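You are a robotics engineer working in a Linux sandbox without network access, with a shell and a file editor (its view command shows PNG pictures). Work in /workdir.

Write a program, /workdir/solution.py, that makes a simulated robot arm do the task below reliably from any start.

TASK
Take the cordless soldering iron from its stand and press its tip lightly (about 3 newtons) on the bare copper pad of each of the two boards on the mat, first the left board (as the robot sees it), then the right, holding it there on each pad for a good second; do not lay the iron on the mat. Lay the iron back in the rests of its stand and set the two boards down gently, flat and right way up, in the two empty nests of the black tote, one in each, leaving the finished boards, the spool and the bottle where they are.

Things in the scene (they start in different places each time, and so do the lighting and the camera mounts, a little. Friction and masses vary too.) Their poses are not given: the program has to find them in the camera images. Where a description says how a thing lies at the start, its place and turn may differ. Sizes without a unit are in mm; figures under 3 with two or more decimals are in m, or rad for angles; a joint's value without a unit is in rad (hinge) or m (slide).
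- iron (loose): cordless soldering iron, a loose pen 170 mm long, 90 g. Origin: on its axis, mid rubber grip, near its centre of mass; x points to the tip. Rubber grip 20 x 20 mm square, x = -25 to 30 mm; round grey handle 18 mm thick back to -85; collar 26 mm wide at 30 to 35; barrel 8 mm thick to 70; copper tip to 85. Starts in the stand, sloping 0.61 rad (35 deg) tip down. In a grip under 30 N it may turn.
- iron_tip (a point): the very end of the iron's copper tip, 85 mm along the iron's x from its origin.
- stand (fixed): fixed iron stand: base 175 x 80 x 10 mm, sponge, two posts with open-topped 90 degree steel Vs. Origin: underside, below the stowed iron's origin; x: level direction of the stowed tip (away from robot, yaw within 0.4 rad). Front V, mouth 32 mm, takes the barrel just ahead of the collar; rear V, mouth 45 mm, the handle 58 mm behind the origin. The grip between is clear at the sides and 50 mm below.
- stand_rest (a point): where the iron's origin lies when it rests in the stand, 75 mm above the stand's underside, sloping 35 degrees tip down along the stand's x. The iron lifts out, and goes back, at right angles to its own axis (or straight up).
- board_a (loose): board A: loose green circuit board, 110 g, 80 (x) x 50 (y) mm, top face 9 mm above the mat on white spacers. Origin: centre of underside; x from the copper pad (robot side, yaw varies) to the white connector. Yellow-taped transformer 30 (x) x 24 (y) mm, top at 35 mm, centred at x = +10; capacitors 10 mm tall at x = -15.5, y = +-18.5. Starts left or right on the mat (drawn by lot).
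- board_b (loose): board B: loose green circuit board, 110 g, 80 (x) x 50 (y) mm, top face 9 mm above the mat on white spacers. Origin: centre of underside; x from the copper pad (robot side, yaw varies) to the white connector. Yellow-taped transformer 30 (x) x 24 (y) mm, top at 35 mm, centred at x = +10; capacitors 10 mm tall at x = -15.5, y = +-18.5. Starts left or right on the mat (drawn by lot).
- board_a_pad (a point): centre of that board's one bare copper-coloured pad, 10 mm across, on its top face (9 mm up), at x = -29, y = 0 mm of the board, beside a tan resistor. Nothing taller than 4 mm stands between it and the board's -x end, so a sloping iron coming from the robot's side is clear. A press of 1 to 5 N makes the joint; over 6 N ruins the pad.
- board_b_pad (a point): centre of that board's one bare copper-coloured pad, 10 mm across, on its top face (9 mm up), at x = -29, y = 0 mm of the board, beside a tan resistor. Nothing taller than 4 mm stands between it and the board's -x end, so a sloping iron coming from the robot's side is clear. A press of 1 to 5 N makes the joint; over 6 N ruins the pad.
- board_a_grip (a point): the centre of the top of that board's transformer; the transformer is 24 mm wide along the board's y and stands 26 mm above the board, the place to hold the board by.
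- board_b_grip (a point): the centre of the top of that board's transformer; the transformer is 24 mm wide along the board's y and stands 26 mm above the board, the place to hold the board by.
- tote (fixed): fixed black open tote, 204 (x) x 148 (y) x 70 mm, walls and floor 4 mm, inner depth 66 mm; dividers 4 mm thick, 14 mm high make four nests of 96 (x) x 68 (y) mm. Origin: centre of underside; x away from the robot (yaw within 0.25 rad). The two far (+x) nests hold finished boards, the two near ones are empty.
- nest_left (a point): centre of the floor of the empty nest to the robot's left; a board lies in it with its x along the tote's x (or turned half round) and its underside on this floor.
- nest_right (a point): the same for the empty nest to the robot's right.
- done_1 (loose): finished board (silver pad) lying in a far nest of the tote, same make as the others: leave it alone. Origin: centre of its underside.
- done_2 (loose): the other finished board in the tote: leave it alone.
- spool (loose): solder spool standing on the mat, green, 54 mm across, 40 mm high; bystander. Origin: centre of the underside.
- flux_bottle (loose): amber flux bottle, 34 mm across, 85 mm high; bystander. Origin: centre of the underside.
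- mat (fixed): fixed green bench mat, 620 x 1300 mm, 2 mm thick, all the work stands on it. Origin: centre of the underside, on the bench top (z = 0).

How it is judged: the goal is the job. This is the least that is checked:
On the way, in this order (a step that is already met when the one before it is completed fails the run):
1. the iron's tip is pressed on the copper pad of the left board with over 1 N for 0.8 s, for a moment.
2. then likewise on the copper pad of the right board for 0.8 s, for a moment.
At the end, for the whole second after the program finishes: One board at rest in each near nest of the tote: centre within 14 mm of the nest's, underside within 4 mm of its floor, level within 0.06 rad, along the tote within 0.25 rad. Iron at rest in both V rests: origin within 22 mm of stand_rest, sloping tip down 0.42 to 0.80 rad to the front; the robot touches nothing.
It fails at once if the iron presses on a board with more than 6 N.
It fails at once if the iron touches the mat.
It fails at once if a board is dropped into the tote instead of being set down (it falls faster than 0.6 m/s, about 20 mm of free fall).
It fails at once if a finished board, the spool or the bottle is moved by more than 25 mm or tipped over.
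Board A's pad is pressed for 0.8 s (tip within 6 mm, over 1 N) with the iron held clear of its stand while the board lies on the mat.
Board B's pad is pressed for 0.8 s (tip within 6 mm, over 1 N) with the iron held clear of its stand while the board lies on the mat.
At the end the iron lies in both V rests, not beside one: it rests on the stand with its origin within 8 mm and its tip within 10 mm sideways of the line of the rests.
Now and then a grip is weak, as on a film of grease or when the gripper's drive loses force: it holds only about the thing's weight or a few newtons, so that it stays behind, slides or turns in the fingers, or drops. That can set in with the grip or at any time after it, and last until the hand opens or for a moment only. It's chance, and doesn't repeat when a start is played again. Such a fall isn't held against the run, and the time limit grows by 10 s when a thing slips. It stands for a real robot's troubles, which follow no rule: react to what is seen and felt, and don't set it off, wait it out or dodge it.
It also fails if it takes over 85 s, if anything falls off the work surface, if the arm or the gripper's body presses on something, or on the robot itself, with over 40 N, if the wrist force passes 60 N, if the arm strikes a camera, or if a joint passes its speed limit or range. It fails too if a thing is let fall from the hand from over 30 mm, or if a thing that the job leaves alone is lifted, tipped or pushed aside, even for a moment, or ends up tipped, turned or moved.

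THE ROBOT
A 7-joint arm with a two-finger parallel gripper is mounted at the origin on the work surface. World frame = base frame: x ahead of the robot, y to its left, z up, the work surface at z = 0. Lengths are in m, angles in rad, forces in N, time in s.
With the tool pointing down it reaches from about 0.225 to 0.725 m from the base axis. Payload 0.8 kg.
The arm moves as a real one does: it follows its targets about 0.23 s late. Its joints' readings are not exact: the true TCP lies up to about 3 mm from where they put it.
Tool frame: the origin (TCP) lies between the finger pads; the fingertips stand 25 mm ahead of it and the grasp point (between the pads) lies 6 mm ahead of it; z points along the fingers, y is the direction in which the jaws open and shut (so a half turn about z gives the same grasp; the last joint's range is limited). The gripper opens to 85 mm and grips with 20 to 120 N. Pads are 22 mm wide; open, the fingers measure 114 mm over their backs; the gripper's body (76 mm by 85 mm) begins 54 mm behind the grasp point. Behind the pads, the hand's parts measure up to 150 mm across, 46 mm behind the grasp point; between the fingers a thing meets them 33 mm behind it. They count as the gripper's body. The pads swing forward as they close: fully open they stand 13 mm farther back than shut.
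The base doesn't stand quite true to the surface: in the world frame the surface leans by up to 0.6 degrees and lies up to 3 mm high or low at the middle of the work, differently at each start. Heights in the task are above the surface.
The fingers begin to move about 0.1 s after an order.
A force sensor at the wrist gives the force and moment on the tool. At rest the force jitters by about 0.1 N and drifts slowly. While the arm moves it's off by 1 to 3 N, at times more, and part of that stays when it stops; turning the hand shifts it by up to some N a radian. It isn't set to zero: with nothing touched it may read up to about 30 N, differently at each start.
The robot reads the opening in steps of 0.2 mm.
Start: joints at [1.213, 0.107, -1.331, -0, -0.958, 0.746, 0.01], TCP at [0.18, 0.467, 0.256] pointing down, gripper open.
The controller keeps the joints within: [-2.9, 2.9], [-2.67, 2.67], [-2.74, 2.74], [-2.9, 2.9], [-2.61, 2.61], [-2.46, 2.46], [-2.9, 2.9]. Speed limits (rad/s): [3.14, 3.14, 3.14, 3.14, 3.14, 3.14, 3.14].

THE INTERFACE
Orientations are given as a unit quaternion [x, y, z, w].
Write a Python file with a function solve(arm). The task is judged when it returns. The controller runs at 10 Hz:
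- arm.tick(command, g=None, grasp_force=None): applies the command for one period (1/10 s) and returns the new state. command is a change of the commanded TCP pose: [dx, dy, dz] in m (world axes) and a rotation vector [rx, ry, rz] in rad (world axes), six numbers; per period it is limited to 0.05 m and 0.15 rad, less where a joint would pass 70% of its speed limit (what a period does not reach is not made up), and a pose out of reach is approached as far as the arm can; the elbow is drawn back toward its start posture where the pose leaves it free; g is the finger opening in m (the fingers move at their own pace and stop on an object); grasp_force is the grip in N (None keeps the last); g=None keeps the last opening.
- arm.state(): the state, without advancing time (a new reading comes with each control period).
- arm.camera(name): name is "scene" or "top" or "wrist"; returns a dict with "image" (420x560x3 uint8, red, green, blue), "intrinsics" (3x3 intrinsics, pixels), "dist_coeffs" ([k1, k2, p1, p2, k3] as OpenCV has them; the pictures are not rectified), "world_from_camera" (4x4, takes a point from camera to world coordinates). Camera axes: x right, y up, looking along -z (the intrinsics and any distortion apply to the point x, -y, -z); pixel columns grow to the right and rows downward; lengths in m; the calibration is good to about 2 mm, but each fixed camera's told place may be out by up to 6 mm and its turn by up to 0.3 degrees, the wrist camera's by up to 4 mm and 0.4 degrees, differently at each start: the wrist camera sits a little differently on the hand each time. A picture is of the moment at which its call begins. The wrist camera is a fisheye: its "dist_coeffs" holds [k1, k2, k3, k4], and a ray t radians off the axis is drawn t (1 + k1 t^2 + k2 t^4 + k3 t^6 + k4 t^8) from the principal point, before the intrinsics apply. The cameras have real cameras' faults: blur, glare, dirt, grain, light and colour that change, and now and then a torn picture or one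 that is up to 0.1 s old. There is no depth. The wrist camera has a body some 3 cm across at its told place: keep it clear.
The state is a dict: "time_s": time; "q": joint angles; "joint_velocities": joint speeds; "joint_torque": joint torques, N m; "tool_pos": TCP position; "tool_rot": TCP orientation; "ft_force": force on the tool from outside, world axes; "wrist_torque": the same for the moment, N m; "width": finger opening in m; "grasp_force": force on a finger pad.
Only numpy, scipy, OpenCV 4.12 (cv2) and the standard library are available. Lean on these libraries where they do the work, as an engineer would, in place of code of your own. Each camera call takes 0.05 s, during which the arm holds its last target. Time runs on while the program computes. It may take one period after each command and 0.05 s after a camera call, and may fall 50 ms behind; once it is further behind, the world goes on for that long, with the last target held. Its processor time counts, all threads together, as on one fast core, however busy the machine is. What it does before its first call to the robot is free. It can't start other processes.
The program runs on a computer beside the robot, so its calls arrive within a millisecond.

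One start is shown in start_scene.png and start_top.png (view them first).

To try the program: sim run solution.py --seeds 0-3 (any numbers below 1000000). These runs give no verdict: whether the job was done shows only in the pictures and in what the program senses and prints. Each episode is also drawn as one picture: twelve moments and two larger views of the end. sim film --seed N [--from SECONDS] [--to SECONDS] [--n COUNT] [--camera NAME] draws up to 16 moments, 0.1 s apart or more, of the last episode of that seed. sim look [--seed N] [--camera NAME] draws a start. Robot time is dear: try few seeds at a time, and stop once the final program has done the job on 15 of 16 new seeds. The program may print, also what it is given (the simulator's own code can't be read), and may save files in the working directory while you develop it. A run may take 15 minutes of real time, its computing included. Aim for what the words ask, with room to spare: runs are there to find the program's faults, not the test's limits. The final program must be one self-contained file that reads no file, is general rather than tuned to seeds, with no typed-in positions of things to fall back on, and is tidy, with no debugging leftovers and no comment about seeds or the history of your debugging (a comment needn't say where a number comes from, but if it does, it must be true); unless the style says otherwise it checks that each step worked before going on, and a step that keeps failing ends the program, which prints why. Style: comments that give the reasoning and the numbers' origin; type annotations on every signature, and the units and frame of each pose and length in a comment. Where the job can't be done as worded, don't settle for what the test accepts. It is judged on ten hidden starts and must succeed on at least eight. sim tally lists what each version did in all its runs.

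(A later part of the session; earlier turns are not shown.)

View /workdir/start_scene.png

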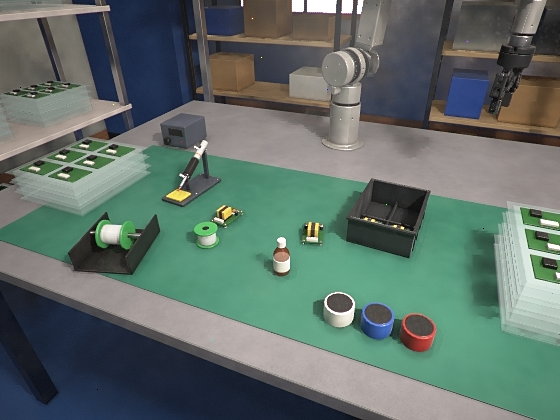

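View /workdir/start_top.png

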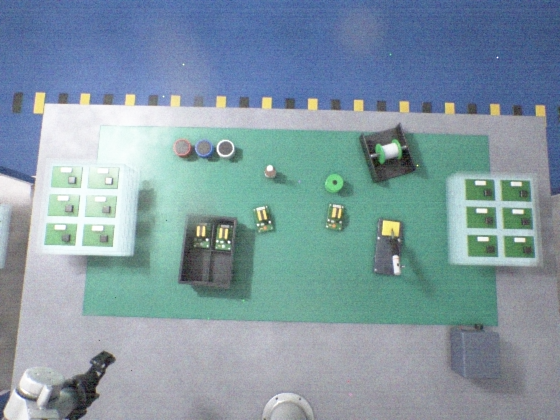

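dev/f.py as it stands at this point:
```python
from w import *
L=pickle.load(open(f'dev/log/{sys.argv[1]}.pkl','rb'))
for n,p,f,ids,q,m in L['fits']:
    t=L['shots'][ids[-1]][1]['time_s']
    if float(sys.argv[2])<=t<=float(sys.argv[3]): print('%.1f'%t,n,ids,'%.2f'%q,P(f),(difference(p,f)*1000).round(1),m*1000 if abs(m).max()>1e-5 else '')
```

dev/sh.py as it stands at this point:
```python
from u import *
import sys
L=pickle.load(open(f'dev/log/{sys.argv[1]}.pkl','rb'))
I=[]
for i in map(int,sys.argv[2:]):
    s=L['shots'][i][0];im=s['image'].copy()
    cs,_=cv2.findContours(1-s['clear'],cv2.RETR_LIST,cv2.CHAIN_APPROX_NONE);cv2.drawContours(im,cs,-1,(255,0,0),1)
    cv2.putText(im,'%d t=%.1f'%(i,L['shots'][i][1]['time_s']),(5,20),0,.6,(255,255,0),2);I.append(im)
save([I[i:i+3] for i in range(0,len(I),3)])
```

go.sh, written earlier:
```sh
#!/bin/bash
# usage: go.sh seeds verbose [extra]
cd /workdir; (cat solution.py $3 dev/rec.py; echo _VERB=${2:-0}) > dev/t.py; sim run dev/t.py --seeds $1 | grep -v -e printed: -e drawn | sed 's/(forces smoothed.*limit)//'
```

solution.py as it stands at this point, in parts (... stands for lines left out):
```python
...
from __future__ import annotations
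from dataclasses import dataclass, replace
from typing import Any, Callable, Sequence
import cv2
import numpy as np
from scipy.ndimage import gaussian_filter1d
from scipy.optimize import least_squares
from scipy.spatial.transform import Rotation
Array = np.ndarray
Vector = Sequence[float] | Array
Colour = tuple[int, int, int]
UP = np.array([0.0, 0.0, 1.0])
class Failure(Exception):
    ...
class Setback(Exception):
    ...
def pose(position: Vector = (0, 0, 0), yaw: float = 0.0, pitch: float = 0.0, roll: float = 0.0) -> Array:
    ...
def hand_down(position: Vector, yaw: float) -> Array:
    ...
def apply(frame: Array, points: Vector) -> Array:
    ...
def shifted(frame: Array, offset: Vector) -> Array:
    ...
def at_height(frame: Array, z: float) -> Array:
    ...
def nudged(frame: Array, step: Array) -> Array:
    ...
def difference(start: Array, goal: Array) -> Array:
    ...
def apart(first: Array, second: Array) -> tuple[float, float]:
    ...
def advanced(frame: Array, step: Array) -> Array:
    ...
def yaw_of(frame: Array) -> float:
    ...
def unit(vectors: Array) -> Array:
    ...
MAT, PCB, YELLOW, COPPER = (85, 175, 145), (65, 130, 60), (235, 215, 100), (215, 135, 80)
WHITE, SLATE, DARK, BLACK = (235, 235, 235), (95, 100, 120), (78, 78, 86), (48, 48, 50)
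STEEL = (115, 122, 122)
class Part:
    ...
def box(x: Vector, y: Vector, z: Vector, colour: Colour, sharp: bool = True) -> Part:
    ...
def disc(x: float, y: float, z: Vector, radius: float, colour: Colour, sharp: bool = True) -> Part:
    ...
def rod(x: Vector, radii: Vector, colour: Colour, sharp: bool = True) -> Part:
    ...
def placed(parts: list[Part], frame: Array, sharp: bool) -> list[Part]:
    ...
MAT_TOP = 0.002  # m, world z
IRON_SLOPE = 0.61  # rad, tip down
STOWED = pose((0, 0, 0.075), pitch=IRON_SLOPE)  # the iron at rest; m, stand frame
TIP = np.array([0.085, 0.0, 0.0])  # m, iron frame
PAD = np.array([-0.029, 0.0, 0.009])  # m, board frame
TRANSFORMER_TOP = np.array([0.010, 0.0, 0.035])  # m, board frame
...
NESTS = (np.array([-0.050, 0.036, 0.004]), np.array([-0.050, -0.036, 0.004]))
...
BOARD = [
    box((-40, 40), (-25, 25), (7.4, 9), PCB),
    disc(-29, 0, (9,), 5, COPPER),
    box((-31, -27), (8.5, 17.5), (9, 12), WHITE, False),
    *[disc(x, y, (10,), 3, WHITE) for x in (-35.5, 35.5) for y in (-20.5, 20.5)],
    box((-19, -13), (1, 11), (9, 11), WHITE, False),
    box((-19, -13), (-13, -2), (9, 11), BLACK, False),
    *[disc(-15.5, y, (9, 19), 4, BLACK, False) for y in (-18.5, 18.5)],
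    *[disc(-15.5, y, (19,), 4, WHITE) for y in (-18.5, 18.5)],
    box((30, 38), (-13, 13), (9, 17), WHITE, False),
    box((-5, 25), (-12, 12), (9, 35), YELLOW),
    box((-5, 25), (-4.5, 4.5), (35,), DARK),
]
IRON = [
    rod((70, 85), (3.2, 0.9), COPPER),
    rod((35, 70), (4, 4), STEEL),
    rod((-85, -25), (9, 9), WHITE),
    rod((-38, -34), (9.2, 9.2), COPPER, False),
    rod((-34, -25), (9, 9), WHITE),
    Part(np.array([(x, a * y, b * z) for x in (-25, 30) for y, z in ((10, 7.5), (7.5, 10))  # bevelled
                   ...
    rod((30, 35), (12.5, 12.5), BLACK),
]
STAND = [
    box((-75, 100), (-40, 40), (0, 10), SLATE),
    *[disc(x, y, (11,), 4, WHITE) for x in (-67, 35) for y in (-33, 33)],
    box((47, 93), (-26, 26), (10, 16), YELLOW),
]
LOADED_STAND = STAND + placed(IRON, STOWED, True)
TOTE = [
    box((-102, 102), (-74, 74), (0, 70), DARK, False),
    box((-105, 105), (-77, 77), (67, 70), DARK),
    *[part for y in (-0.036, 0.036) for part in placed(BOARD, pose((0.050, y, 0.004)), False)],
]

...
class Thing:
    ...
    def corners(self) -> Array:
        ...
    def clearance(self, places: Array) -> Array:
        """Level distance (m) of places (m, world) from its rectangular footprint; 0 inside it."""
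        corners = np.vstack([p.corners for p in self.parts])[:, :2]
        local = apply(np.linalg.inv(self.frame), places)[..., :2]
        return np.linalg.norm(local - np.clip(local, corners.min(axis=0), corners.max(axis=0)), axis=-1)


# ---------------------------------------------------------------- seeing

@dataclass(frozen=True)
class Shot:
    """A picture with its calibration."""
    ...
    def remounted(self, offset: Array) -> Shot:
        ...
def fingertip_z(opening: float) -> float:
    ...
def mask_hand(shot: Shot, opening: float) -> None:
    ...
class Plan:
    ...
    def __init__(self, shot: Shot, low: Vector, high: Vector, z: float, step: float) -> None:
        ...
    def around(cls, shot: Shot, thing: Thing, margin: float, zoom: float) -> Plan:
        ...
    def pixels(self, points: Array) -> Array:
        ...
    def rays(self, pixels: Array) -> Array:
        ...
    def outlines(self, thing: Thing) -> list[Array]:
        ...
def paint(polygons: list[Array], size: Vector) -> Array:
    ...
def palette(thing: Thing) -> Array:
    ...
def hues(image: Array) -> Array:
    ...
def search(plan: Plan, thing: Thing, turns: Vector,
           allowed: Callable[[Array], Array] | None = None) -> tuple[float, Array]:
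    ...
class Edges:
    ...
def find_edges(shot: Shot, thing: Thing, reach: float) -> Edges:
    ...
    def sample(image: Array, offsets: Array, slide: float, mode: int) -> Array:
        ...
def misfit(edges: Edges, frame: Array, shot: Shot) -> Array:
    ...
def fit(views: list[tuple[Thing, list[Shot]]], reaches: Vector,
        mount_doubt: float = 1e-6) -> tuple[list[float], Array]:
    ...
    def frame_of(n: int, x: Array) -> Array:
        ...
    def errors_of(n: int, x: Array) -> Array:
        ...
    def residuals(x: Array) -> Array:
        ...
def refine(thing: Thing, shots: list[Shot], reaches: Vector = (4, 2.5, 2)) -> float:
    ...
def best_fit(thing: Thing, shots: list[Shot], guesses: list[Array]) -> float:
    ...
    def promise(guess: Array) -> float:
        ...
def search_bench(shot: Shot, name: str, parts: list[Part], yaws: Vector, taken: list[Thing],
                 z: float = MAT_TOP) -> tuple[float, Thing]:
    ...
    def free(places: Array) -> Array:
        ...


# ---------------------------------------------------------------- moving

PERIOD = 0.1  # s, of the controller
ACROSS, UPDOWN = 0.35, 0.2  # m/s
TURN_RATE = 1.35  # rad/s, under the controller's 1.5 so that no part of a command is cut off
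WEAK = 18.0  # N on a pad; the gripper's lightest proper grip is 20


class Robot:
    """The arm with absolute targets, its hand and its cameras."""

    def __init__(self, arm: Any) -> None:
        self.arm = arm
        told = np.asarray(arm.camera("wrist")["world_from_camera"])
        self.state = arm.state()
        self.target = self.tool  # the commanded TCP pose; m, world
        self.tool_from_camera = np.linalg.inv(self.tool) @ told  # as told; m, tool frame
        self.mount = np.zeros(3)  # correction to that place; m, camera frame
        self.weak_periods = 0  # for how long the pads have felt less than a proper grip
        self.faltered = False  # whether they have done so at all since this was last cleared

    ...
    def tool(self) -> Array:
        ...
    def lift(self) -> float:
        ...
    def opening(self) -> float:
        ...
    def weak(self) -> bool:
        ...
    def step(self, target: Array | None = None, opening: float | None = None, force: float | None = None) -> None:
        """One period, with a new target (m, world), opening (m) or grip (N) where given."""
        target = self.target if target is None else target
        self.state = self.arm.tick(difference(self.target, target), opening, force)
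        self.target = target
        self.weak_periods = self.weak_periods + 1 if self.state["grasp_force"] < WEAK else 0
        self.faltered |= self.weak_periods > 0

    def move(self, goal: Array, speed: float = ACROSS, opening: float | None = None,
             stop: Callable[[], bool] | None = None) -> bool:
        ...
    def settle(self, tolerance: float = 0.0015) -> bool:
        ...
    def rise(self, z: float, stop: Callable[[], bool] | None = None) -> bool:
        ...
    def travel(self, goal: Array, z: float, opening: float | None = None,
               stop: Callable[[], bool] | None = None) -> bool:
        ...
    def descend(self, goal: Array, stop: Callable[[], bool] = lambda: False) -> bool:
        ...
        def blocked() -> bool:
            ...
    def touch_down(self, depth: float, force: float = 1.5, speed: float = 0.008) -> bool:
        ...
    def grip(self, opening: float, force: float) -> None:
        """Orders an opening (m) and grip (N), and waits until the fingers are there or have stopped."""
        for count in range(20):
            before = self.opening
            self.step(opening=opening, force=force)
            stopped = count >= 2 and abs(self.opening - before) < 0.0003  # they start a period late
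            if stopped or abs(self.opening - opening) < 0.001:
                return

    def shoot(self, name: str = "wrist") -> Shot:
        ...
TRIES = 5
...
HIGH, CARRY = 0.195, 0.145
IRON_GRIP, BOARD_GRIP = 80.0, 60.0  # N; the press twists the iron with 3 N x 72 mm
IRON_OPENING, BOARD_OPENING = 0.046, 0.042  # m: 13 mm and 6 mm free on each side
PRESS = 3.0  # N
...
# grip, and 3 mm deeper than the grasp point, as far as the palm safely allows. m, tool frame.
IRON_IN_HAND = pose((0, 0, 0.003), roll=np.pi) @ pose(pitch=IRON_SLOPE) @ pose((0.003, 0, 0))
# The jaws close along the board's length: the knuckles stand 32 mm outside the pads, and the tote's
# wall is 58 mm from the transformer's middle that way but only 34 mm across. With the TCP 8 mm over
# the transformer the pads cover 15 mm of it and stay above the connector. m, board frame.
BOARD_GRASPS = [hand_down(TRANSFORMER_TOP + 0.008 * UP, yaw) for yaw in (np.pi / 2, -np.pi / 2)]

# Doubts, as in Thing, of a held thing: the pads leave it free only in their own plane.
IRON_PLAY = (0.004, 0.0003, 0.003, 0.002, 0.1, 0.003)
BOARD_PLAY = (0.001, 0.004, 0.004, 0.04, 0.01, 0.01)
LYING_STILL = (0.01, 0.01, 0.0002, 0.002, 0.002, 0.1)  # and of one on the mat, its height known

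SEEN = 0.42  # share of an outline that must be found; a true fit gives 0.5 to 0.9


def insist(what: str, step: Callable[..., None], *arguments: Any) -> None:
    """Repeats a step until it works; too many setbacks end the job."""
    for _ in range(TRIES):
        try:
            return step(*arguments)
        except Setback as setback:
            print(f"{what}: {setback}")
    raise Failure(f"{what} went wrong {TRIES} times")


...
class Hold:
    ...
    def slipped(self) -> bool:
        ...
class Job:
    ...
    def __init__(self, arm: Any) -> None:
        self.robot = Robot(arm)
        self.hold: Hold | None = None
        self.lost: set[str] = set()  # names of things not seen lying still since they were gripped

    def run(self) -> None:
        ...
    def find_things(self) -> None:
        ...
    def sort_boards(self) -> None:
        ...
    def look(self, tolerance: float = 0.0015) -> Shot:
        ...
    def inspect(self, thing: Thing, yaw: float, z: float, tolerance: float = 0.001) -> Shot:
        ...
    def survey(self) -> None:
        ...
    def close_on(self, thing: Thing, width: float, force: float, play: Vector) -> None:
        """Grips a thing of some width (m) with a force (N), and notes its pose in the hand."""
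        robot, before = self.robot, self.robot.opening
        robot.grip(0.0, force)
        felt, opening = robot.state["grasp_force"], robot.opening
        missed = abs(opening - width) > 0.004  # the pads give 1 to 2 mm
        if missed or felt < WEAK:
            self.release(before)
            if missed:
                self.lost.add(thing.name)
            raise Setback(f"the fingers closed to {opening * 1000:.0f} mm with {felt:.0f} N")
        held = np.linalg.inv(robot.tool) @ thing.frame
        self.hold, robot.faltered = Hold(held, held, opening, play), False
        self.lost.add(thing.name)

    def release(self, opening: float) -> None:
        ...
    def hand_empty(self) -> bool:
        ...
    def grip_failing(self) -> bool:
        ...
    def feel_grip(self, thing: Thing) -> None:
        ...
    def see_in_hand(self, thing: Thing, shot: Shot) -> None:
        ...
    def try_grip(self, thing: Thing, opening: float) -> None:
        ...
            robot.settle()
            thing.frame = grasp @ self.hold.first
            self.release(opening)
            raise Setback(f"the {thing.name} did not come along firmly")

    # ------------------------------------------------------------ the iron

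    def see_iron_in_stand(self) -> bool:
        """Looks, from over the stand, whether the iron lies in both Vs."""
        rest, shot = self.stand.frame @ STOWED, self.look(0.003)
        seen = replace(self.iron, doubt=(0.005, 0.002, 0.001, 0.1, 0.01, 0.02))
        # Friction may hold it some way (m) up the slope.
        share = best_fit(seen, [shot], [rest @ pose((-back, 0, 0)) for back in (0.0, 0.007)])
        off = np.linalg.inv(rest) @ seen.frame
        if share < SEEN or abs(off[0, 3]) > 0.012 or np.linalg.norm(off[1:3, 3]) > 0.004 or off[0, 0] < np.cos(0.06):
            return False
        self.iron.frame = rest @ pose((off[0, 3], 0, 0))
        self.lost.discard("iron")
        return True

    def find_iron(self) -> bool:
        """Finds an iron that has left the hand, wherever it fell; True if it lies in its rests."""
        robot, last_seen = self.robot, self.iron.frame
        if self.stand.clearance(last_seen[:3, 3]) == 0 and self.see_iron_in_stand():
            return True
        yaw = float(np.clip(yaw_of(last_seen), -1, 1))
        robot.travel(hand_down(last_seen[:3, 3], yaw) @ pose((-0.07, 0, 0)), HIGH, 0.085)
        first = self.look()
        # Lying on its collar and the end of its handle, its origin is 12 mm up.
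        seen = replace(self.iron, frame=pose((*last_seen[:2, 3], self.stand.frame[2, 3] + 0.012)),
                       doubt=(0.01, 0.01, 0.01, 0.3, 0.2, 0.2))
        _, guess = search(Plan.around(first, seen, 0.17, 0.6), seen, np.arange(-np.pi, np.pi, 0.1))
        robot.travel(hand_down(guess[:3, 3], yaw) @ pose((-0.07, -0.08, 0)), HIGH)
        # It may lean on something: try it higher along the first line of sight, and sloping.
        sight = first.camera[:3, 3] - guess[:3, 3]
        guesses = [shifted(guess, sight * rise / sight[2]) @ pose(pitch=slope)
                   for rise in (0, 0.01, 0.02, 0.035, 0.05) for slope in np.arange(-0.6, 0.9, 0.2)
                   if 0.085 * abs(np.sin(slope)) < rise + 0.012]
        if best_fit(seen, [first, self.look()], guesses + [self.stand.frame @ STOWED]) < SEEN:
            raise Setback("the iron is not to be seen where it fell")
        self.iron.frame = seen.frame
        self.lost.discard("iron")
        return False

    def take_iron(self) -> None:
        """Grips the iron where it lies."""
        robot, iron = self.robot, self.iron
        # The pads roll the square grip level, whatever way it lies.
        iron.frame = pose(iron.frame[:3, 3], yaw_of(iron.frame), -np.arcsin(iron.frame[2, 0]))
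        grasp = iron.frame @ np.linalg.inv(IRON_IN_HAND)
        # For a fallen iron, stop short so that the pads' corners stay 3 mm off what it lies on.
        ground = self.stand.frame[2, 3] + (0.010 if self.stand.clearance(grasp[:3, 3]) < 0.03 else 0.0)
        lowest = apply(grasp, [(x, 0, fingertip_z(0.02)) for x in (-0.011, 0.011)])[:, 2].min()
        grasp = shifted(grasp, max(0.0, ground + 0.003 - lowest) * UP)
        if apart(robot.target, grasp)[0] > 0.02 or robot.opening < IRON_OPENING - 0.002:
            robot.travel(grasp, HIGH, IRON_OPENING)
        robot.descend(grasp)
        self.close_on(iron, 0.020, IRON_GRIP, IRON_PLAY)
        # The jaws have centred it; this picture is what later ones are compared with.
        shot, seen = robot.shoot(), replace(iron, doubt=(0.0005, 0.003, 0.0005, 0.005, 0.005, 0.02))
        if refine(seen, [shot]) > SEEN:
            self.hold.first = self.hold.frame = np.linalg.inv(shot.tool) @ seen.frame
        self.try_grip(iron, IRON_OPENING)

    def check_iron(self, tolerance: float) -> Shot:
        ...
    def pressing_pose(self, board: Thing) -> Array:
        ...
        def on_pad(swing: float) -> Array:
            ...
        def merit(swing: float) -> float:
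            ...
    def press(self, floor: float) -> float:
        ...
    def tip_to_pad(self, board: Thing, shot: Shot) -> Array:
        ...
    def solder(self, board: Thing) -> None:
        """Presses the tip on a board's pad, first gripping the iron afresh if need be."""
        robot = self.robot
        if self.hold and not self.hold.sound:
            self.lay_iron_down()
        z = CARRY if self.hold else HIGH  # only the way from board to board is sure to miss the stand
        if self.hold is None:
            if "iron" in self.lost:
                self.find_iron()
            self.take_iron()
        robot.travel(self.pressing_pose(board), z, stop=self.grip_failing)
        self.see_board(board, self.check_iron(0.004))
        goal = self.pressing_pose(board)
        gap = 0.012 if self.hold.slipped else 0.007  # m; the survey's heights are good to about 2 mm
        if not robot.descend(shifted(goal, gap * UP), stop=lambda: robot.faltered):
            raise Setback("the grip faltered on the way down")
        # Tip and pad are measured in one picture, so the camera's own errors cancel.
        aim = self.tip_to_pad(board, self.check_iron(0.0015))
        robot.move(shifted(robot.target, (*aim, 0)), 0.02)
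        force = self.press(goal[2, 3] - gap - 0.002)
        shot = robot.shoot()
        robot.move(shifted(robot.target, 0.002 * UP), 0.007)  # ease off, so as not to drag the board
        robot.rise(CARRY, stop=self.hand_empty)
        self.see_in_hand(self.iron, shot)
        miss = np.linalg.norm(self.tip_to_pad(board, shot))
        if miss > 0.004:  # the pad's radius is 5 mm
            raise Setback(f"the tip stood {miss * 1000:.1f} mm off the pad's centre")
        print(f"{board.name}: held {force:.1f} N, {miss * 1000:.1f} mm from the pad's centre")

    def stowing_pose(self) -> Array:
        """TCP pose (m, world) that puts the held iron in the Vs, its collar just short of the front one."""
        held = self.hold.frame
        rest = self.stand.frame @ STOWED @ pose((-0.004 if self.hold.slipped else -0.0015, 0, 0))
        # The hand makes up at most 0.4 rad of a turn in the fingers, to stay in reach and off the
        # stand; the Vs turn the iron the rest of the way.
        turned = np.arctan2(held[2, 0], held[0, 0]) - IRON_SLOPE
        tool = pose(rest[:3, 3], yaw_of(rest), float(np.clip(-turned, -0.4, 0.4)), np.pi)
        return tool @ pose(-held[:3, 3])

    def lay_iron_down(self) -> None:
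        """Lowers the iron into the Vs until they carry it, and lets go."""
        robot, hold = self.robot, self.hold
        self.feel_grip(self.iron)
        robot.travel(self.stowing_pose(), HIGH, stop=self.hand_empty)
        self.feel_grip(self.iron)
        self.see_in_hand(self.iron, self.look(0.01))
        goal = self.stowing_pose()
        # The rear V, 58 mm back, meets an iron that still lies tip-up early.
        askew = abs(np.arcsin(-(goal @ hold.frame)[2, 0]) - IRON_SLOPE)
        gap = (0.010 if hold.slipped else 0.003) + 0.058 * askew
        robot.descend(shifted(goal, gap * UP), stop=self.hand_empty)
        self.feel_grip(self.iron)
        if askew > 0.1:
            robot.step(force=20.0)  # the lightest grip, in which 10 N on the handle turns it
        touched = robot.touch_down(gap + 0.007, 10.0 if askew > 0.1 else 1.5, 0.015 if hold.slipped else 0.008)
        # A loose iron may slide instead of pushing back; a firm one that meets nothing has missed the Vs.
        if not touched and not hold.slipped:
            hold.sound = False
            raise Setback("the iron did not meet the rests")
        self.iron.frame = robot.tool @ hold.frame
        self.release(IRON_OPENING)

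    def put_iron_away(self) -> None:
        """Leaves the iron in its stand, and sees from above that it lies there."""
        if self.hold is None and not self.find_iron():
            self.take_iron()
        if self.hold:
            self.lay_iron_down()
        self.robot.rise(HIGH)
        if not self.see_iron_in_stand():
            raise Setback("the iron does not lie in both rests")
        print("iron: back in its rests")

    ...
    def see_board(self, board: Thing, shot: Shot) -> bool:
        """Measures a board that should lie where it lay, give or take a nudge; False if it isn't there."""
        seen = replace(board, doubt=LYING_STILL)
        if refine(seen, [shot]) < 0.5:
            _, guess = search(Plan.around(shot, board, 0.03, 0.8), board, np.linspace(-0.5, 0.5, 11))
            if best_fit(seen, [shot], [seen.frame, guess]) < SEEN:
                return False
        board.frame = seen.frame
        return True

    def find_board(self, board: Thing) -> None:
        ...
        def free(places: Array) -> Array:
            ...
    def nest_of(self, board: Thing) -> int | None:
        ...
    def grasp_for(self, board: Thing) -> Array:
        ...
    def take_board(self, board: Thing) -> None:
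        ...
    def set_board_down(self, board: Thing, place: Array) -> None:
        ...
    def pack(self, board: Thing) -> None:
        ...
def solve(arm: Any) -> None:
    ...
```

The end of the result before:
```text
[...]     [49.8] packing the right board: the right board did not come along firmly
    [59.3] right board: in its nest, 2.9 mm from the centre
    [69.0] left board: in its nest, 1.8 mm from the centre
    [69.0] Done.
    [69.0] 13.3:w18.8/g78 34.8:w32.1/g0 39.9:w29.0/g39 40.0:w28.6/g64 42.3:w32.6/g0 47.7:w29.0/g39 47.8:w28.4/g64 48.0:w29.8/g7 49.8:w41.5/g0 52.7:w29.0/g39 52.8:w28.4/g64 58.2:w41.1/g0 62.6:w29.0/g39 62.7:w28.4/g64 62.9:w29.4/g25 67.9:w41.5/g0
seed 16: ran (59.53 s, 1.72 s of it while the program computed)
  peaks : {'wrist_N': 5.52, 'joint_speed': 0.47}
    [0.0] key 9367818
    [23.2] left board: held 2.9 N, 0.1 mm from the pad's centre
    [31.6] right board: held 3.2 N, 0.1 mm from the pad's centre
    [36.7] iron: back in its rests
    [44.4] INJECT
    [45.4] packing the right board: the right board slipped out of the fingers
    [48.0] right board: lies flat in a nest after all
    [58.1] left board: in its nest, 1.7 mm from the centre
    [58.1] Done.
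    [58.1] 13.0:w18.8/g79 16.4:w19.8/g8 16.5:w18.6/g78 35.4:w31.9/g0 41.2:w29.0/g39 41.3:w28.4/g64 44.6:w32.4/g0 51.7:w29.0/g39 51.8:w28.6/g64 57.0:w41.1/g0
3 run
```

```bash
cd /workdir; python3 dev/f.py 6457275 15 30; python3 - <<'E'
import pickle,numpy as np
from scipy.spatial.transform import Rotation as R
np.set_printoptions(precision=2,suppress=True,linewidth=200)
L=pickle.load(open('/workdir/dev/log/6457275.pkl','rb'))
for T,s in L['ticks'][::2]:
    if 18.5<s['time_s']<23: print('%.1f'%s['time_s'],(T[:3,3]*1e3).round(),R.from_matrix(T[:3,:3]).as_euler('ZYX'),(s['tool_pos']*1e3).round(),s['q'],s['ft_force'])
E
python3 dev/sh.py 6457275 8 9; sim film --seed 12 --from 15.6 --to 22.2 --n 12; python3 -c "
import cv2,glob,os,numpy as np
a=cv2.imread('dev/m.png');b=cv2.imread(max(glob.glob('pics/part*'),key=os.path.getmtime));print(b.shape)
b=cv2.resize(b,None,fx=1500/b.shape[1],fy=1500/b.shape[1]);a=cv2.resize(a,(1500,562));cv2.imwrite('dev/m.png',np.vstack([a,b]))"
```

View /workdir/dev/m.png

```text
19.2 iron [9, 10] 0.69 [ 477.4  182.8   16.1 -882.5  -48.2  225.9] [   3.7    5.2  -19.8  -40.6 -332.3  -57.7] 
19.2 iron [9, 10] 0.68 [ 477.3  182.9   16.1 -885.3  -63.3  129. ] [  2.3   2.8  -9.7 186.9  -8.6 -26.6] 
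19.2 iron [9, 10] 0.67 [ 477.4  182.9   16.3 -885.3  -68.5  126.2] [   2.3    2.8   -9.6   30.  -140.3  -39.3] 
19.2 iron [9, 10] 0.71 [ 477.4  182.9   16.1 -884.4  -62.1  126.1] [   2.4    2.8   -9.8 -116.9 -266.   -51.2] 
19.2 iron [9, 10] 0.70 [ 477.4  182.9   16.  -884.3  -63.9  127.5] [   1.1    0.4    0.1   34.4 -138.4  -38.5] 
18.5 [419. 255. 195.] [-0.23  0.    3.14] [401. 202. 195.] [ 0.48 -0.03 -1.6  -0.   -0.98  0.59  0.71] [ 6.49 21.83 -4.93]
18.7 [426. 276. 195.] [-0.23  0.    3.14] [416. 246. 193.] [ 0.54  0.08 -1.5   0.   -0.94  0.63  0.77] [ 6.27 22.96 -4.9 ]
18.9 [426. 276. 195.] [-0.23  0.    3.14] [423. 269. 193.] [ 0.58  0.13 -1.44  0.   -0.92  0.65  0.8 ] [ 6.32 22.29 -5.26]
19.1 [426. 276. 195.] [-0.23  0.    3.14] [426. 275. 195.] [ 0.58  0.15 -1.43  0.   -0.91  0.65  0.81] [ 6.23 22.02 -5.18]
19.8 [428. 273. 195.] [-0.25 -0.02  3.13] [426. 276. 195.] [ 0.58  0.15 -1.42 -0.   -0.91  0.66  0.81] [ 6.38 21.99 -5.44]
20.0 [437. 257. 195.] [-0.36 -0.14  3.1 ] [429. 272. 195.] [ 0.6   0.14 -1.44 -0.03 -0.91  0.64  0.86] [ 6.56 22.58 -5.15]
20.2 [450. 231. 195.] [-0.54 -0.34  3.08] [437. 256. 194.] [ 0.65  0.1  -1.49 -0.14 -0.91  0.6   1.02] [ 6.88 21.67 -4.55]
20.4 [464. 206. 195.] [-0.72 -0.53  3.1 ] [449. 234. 194.] [ 0.73  0.08 -1.55 -0.32 -0.91  0.57  1.28] [ 6.4  22.25 -5.31]
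20.6 [473. 190. 195.] [-0.86 -0.65  3.13] [462. 211. 194.] [ 0.8   0.09 -1.6  -0.49 -0.92  0.57  1.56] [ 6.94 21.28 -5.71]
20.8 [474. 187. 189.] [-0.88 -0.67 -3.14] [471. 196. 194.] [ 0.84  0.12 -1.62 -0.61 -0.93  0.58  1.74] [ 6.44 21.48 -5.49]
21.0 [474. 187. 159.] [-0.88 -0.67 -3.14] [474. 191. 188.] [ 0.86  0.14 -1.63 -0.65 -0.93  0.58  1.82] [ 6.37 22.3  -4.68]
21.2 [474. 187. 123.] [-0.88 -0.67  3.14] [475. 188. 161.] [ 0.86  0.18 -1.66 -0.66 -0.91  0.55  1.87] [ 6.21 21.76 -4.91]
21.4 [474. 187.  87.] [-0.88 -0.67  3.14] [475. 188. 126.] [ 0.86  0.22 -1.7  -0.67 -0.88  0.52  1.92] [ 6.62 22.63 -4.47]
21.6 [474. 187.  51.] [-0.88 -0.67  3.14] [475. 187.  91.] [ 0.85  0.28 -1.72 -0.68 -0.85  0.49  1.97] [ 6.37 20.73 -5.22]
21.8 [474. 187.  33.] [-0.88 -0.67  3.14] [476. 185.  61.] [ 0.85  0.33 -1.74 -0.7  -0.82  0.46  2.03] [ 5.37 18.02 10.08]
22.0 [476. 186.  67.] [-0.9  -0.68 -3.14] [472. 173.  49.] [ 0.85  0.36 -1.75 -0.71 -0.82  0.47  2.05] [ 3.61 11.45 -3.23]
22.2 [476. 186.  99.] [-0.89 -0.68 -3.14] [476. 184.  63.] [ 0.85  0.33 -1.74 -0.7  -0.83  0.46  2.02] [ 6.52 23.02 -6.16]
22.4 [475. 186. 137.] [-0.89 -0.68 -3.14] [477. 186.  96.] [ 0.85  0.27 -1.72 -0.69 -0.86  0.49  1.97] [ 6.39 21.81 -5.51]
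22.6 [475. 186. 176.] [-0.89 -0.67 -3.14] [476. 186. 134.] [ 0.86  0.22 -1.69 -0.68 -0.89  0.52  1.92] [ 6.33 21.76 -5.86]
22.8 [474. 187. 195.] [-0.88 -0.67  3.14] [476. 187. 170.] [ 0.86  0.17 -1.65 -0.67 -0.92  0.56  1.87] [ 6.78 21.81 -5.14]
picture: /workdir/pics/part_2_12.png
(675, 1200, 3)
```

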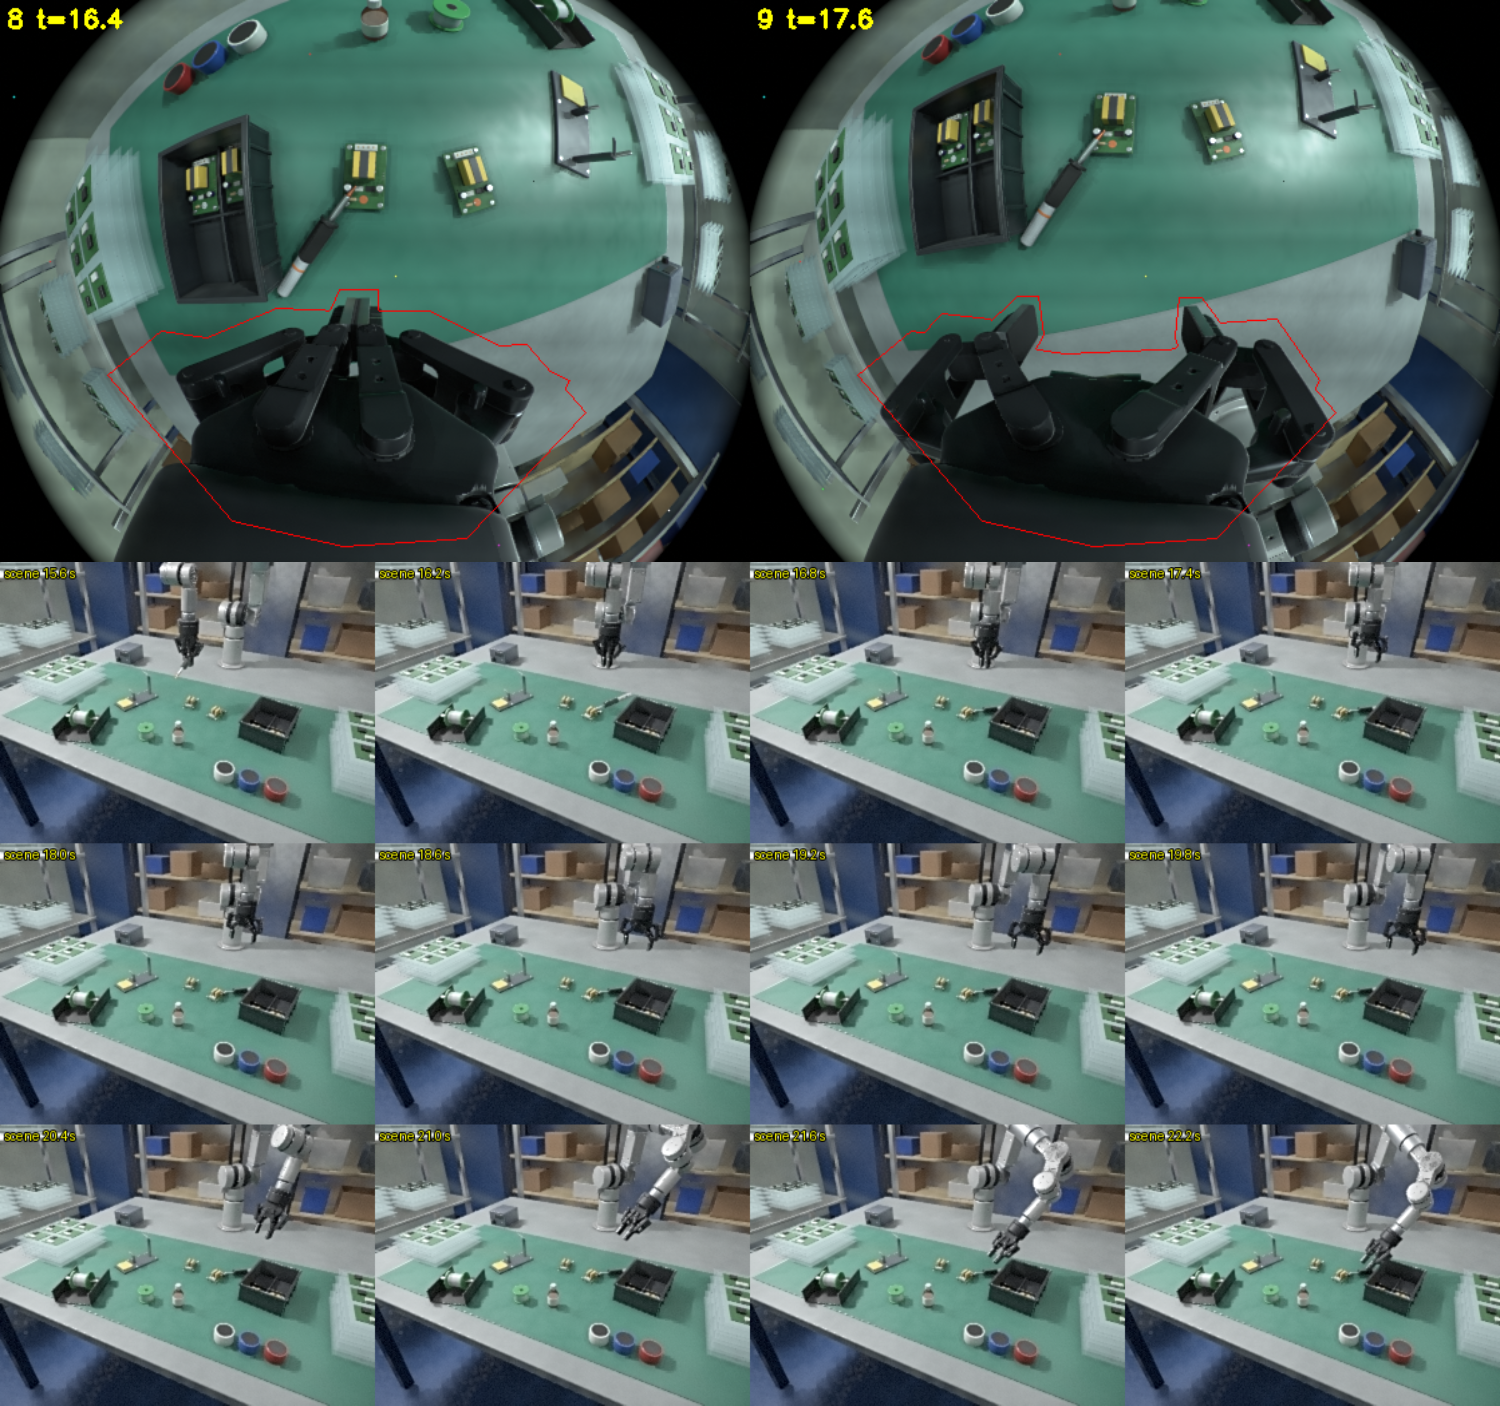

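```bash
cd /workdir; python3 - <<'E'
s=open('solution.py').read()
def rep(a,b):
    global s
    assert s.count(a)==1,(a,s.count(a)); s=s.replace(a,b)
rep('''LOADED_STAND = STAND''','''# Room taken by base, rear rest and front rest; for keeping clear, not for seeing.
STAND_BULK = [box((-75, 100), (-40, 40), (0, 10), SLATE), box((-62, -38), (-25, 25), (0, 120), STEEL),
              box((22, 42), (-18, 18), (0, 65), STEEL)]
LOADED_STAND = STAND''')
rep('''corners.max(axis=0)), axis=-1)
''','''corners.max(axis=0)), axis=-1)

    def distance(self, points: Array) -> float:
        """Least distance (m) of some points (m, world) from the boxes round its parts."""
        local = apply(np.linalg.inv(self.frame), points)
        return min(np.linalg.norm(local - np.clip(local, p.corners.min(axis=0), p.corners.max(axis=0)), axis=1).min()
                   for p in self.parts)
''')
# grip feeling
rep("WEAK = 18.0  # N on a pad; the gripper's lightest proper grip is 20\n","")
rep('''        self.weak_periods = 0  # for how long the pads have felt less than a proper grip
''','''        self.firm = 0.0  # N that the pads should feel at least; 0 while they hold nothing
        self.weak_periods = 0  # for how long they have felt less
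''')
rep('''        self.state = self.arm.tick(''','''        if force is None and self.weak_periods == 1:
            force = 120.0  # the first answer to a failing grip is all the force there is
        self.state = self.arm.tick(''')
rep('''self.state["grasp_force"] < WEAK else 0''','''self.state["grasp_force"] < self.firm else 0''')
rep('''        for count in range(20):
            before = self.opening''','''        self.firm = 0.0
        for count in range(20):
            before = self.opening''')
rep("if missed or felt < WEAK:","if missed or felt < 0.7 * force:")
rep("self.hold, robot.faltered = Hold(held, held, opening, play), False","self.hold = Hold(held, held, opening, play)\n        robot.firm, robot.faltered = 0.7 * force, False  # a good grip reads within 10% of the order")
rep('''            robot.step(force=20.0)  # the lightest grip, in which 10 N on the handle turns it
        touched = robot.touch_down(gap + 0.007, 10.0 if''','''            robot.grip(0.0, 20.0)  # the lightest grip, in which it can turn
        touched = robot.touch_down(gap + 0.007, 14.0 if''')
rep('''        # The hand makes up at most 0.4 rad of a turn in the fingers, to stay in reach and off the
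        # stand; the Vs turn the iron the rest of the way.
        turned = np.arctan2(held[2, 0], held[0, 0]) - IRON_SLOPE
        tool = pose(rest[:3, 3], yaw_of(rest), float(np.clip(-turned, -0.4, 0.4)), np.pi)
''','''        # The hand leans to make up a turn in the fingers; the Vs turn the iron the rest of the way.
        lean = np.clip(IRON_SLOPE - np.arctan2(held[2, 0], held[0, 0]), -0.4, most_lean(rest))
        tool = pose(rest[:3, 3], yaw_of(rest), float(lean), np.pi)
''')
rep('''def insist(''','''def most_lean(place: Array) -> float:
    """How far (rad) the hand can lean outward at a place (m, world): the wrist is 0.38 m behind the TCP."""
    return float(np.clip((0.715 - np.linalg.norm(place[:2, 3])) / 0.38, 0.0, 0.5))


def insist(''')
rep('''# Doubts, as in Thing, of a held''','''# Outer corners of fingertips, knuckles, links and body at the iron's opening; m, tool frame.
HAND_BULK = np.array([(a * x, b * y, z) for a in (-1, 0, 1) for b in (-1, -0.5, 0.5, 1) for x, y, z in (
    (0.011, 0.033, 0.021), (0.013, 0.038, -0.005), (0.020, 0.056, -0.027), (0.020, 0.070, -0.065),
    (0.038, 0.043, -0.048), (0.040, 0.043, -0.075), (0.040, 0.043, -0.100))])

# Doubts, as in Thing, of a held''')
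a=s.index("    def see_iron_in_stand");b=s.index("    def find_iron")
s=s[:a]+'''    def accept_if_stowed(self, frame: Array) -> bool:
        """Whether an iron seen at a pose (m, world) lies in both Vs; if so, notes that it does."""
        rest = self.stand.frame @ STOWED
        off = np.linalg.inv(rest) @ frame
        # The collar stops it going forward, but friction may hold it some way up the slope.
        if not -0.012 < off[0, 3] < 0.005 or np.linalg.norm(off[1:3, 3]) > 0.004 or off[0, 0] < np.cos(0.06):
            return False
        self.iron.frame = rest @ pose((off[0, 3], 0, 0))
        self.lost.discard("iron")
        return True

    def see_iron_in_stand(self) -> bool:
        """Looks, from over the stand, whether the iron lies in both Vs."""
        seen = replace(self.iron, doubt=(0.005, 0.002, 0.001, 0.1, 0.01, 0.02))
        guesses = [self.stand.frame @ STOWED @ pose((-back, 0, 0)) for back in (0.0, 0.007)]
        return best_fit(seen, [self.look(0.003)], guesses) > SEEN and self.accept_if_stowed(seen.frame)

'''+s[b:]
rep('''        self.lost.discard("iron")
        return False
''','''        self.lost.discard("iron")
        stowed = self.accept_if_stowed(seen.frame)
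        self.iron_fell |= not stowed
        return stowed
''')
rep('''since they were gripped
''','''since they were gripped
        self.iron_fell = False  # if so, it may have knocked a board away
''')
a=s.index("    def take_iron");b=s.index("        if apart(robot.target, grasp)[0] > 0.02")
s=s[:a]+'''    def fallen_iron_grasp(self) -> Array:
        """TCP pose (m, world) for gripping a fallen iron, as like the usual grip as there is room for."""
        obstacles = [self.tote, replace(self.stand, parts=STAND_BULK), *self.boards]
        choices = []
        for turn in np.linspace(0, 0.6, 5):  # rad; at 0.6 the hand is upright over a level iron
            for along in (0.0, -0.008, 0.012):  # m along the rubber grip
                for short in (0.0, 0.004):  # m higher, to pass over something low
                    grasp = self.iron.frame @ pose((along, 0, 0), pitch=turn) @ np.linalg.inv(IRON_IN_HAND)
                    # The pads' corners stay 3 mm off the mat.
                    lowest = apply(grasp, [(x, 0, fingertip_z(0.02)) for x in (-0.011, 0.011)])[:, 2].min()
                    under = max(self.stand.frame[2, 3] + 0.003, self.iron.frame[2, 3] - 0.012)
                    grasp = shifted(grasp, (under - lowest + short) * UP)
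                    room = min(thing.distance(apply(grasp, HAND_BULK)) for thing in obstacles)
                    merit = min(room, 0.012) - 0.004 * turn - 0.1 * abs(along) - 0.5 * short
                    choices.append((merit, room, grasp))
        _, room, grasp = max(choices, key=lambda choice: choice[0] + (choice[1] > 0))
        if room == 0:
            raise Failure("the iron fell where the hand has no room to grip it")
        return grasp

    def take_iron(self) -> None:
        """Grips the iron where it lies."""
        robot, iron = self.robot, self.iron
        stowed = self.accept_if_stowed(iron.frame)
        # The pads roll the square grip level, whatever way it lies.
        iron.frame = pose(iron.frame[:3, 3], yaw_of(iron.frame), -np.arcsin(iron.frame[2, 0]))
        grasp = iron.frame @ np.linalg.inv(IRON_IN_HAND) if stowed else self.fallen_iron_grasp()
'''+s[b:]
rep('''        self.try_grip(iron, IRON_OPENING)
''','''        if stowed:
            self.try_grip(iron, IRON_OPENING)
        else:
            self.hold.sound = False  # at the fingertips: good only for taking it back to the stand
''')
rep('''        if self.hold and not self.hold.sound:
            self.lay_iron_down()
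        z = CARRY if self.hold else HIGH  # only the way from board to board is sure to miss the stand
        if self.hold is None:
            if "iron" in self.lost:
                self.find_iron()
            self.take_iron()
        robot.travel(self.pressing_pose(board), z, stop=self.grip_failing)
        self.see_board(board, self.check_iron(0.004))
''','''        z = CARRY  # enough from board to board
        if not (self.hold and self.hold.sound):
            if self.hold:
                self.lay_iron_down()
            if "iron" in self.lost:
                self.find_iron()
            self.take_iron()
            if not self.hold.sound:
                raise Setback("the iron is picked up, but must go by way of its stand")
            z = HIGH
        robot.travel(self.pressing_pose(board), z, stop=self.grip_failing)
        # Glare may hide the board; the survey's pose then stands unless something fell near it.
        if not self.see_board(board, self.check_iron(0.004)) and self.iron_fell:
            raise Setback(f"the {board.name} is no longer where it was")
''')
a=s.index("        if self.hold is None and not self.find_iron():");b=s.index('        print("iron: back')
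s=s[:a]+'''        stowed = self.hold is None and self.find_iron()
        if not stowed:
            if self.hold is None:
                self.take_iron()
            self.lay_iron_down()
        self.robot.rise(HIGH)
        if not stowed and not self.see_iron_in_stand():
            raise Setback("the iron does not lie in both rests")
'''+s[b:]
rep("TRIES = 5","TRIES = 6")
rep("Plan.around(shot, board, 0.03, 0.8), board, np.linspace(-0.5, 0.5, 11))","Plan.around(shot, board, 0.04, 0.8), board, np.linspace(-0.6, 0.6, 13))")
rep("                    # The pads' corners stay 3 mm off the mat.\n","                    # The pads' corners stay 3 mm off the mat, and go little lower than the iron.\n")
open('solution.py','w').write(s)
E
sed -i 's/^_PLAN.*/_PLAN={6457275:{1:30},10652692:{1:24},3908212:{1:15}}/' dev/inj.py; dev/go.sh 12-14 0 dev/inj.py
```

```text
seed 12: ran (80.63 s, 1.52 s of it while the program computed)
  peaks : {'wrist_N': 5.17, 'joint_speed': 0.56}
    [0.0] key 6457275
    [15.8] INJECT
    [16.6] soldering the left board: the iron slipped out of the fingers
    [23.0] soldering the left board: the iron is picked up, but must go by way of its stand
    [33.6] soldering the left board: the iron did not come along firmly
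    [44.5] left board: held 3.0 N, 0.2 mm from the pad's centre
    [52.1] right board: held 3.1 N, 0.6 mm from the pad's centre
    [57.9] iron: back in its rests
    [69.1] right board: in its nest, 2.6 mm from the centre
    [79.2] left board: in its nest, 1.3 mm from the centre
    [79.2] Done.
    [79.2] 12.9:w18.8/g79 16.1:w22.8/g0 22.8:w18.2/g57 22.9:w17.5/g78 28.6:w30.9/g0 31.7:w18.8/g79 32.0:w19.4/g34 33.5:w32.8/g0 34.2:w18.8/g79 56.5:w32.1/g0 62.1:w29.0/g38 62.2:w28.4/g63 68.0:w41.1/g0 72.3:w29.0/g37 72.4:w28.4/g63 73.9:w29.8/g11 74.1:w26.3/g122 78.1:w39.7/g0
seed 13: ran (71.38 s, 1.03 s of it while the program computed)
  peaks : {'wrist_N': 3.47, 'joint_speed': 0.44}
    [0.0] key 3908212
    [14.3] INJECT
    [14.7] soldering the left board: the iron is loose in the fingers
    [14.8] soldering the left board: the iron slipped out of the fingers
    [18.8] soldering the left board: the iron did not come along firmly
    [30.9] left board: held 2.7 N, 0.8 mm from the pad's centre
    [39.5] right board: held 2.6 N, 0.7 mm from the pad's centre
    [45.1] iron: back in its rests
    [55.4] right board: in its nest, 2.0 mm from the centre
    [60.6] packing the left board: the left board did not come along firmly
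    [69.9] left board: in its nest, 0.9 mm from the centre
    [69.9] Done.
    [69.9] 12.9:w18.8/g79 14.5:w22.8/g0 16.8:w23.6/g78 16.9:w23.2/g78 18.7:w36.5/g0 19.8:w23.6/g78 19.9:w23.2/g78 43.7:w36.5/g0 48.9:w29.0/g38 49.0:w28.4/g64 54.4:w41.1/g0 58.5:w29.0/g38 58.6:w28.4/g64 59.0:w29.8/g10 59.1:w29.8/g6 60.6:w41.5/g0 63.4:w29.0/g38 63.5:w28.4/g64 65.8:w29.8/g11 65.9:w26.7/g125 68.8:w39.9/g0
seed 14: ran (77.55 s, 1.45 s of it while the program computed)
  peaks : {'wrist_N': 3.8, 'joint_speed': 0.55}
    [0.0] key 10652692
    [15.7] INJECT
    [16.1] soldering the left board: the iron is loose in the fingers
    [16.2] soldering the left board: the iron slipped out of the fingers
    [21.8] soldering the left board: the iron is picked up, but must go by way of its stand
    [38.0] left board: held 3.0 N, 0.3 mm from the pad's centre
    [45.1] right board: held 3.4 N, 0.1 mm from the pad's centre
    [50.9] iron: back in its rests
    [61.7] right board: in its nest, 2.9 mm from the centre
    [66.8] packing the left board: the left board did not come along firmly
    [76.1] left board: in its nest, 1.9 mm from the centre
    [76.1] Done.
    [76.1] 13.4:w18.8/g78 15.9:w22.8/g0 21.6:w18.4/g62 21.6:w17.9/g78 26.9:w31.1/g0 28.1:w18.8/g78 49.5:w32.1/g0 54.6:w29.0/g39 54.7:w28.6/g64 60.6:w41.1/g0 65.0:w29.0/g39 65.1:w28.4/g64 65.3:w29.6/g16 66.8:w41.5/g0 69.7:w29.0/g39 69.8:w28.4/g64 75.0:w41.1/g0
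3 run
```

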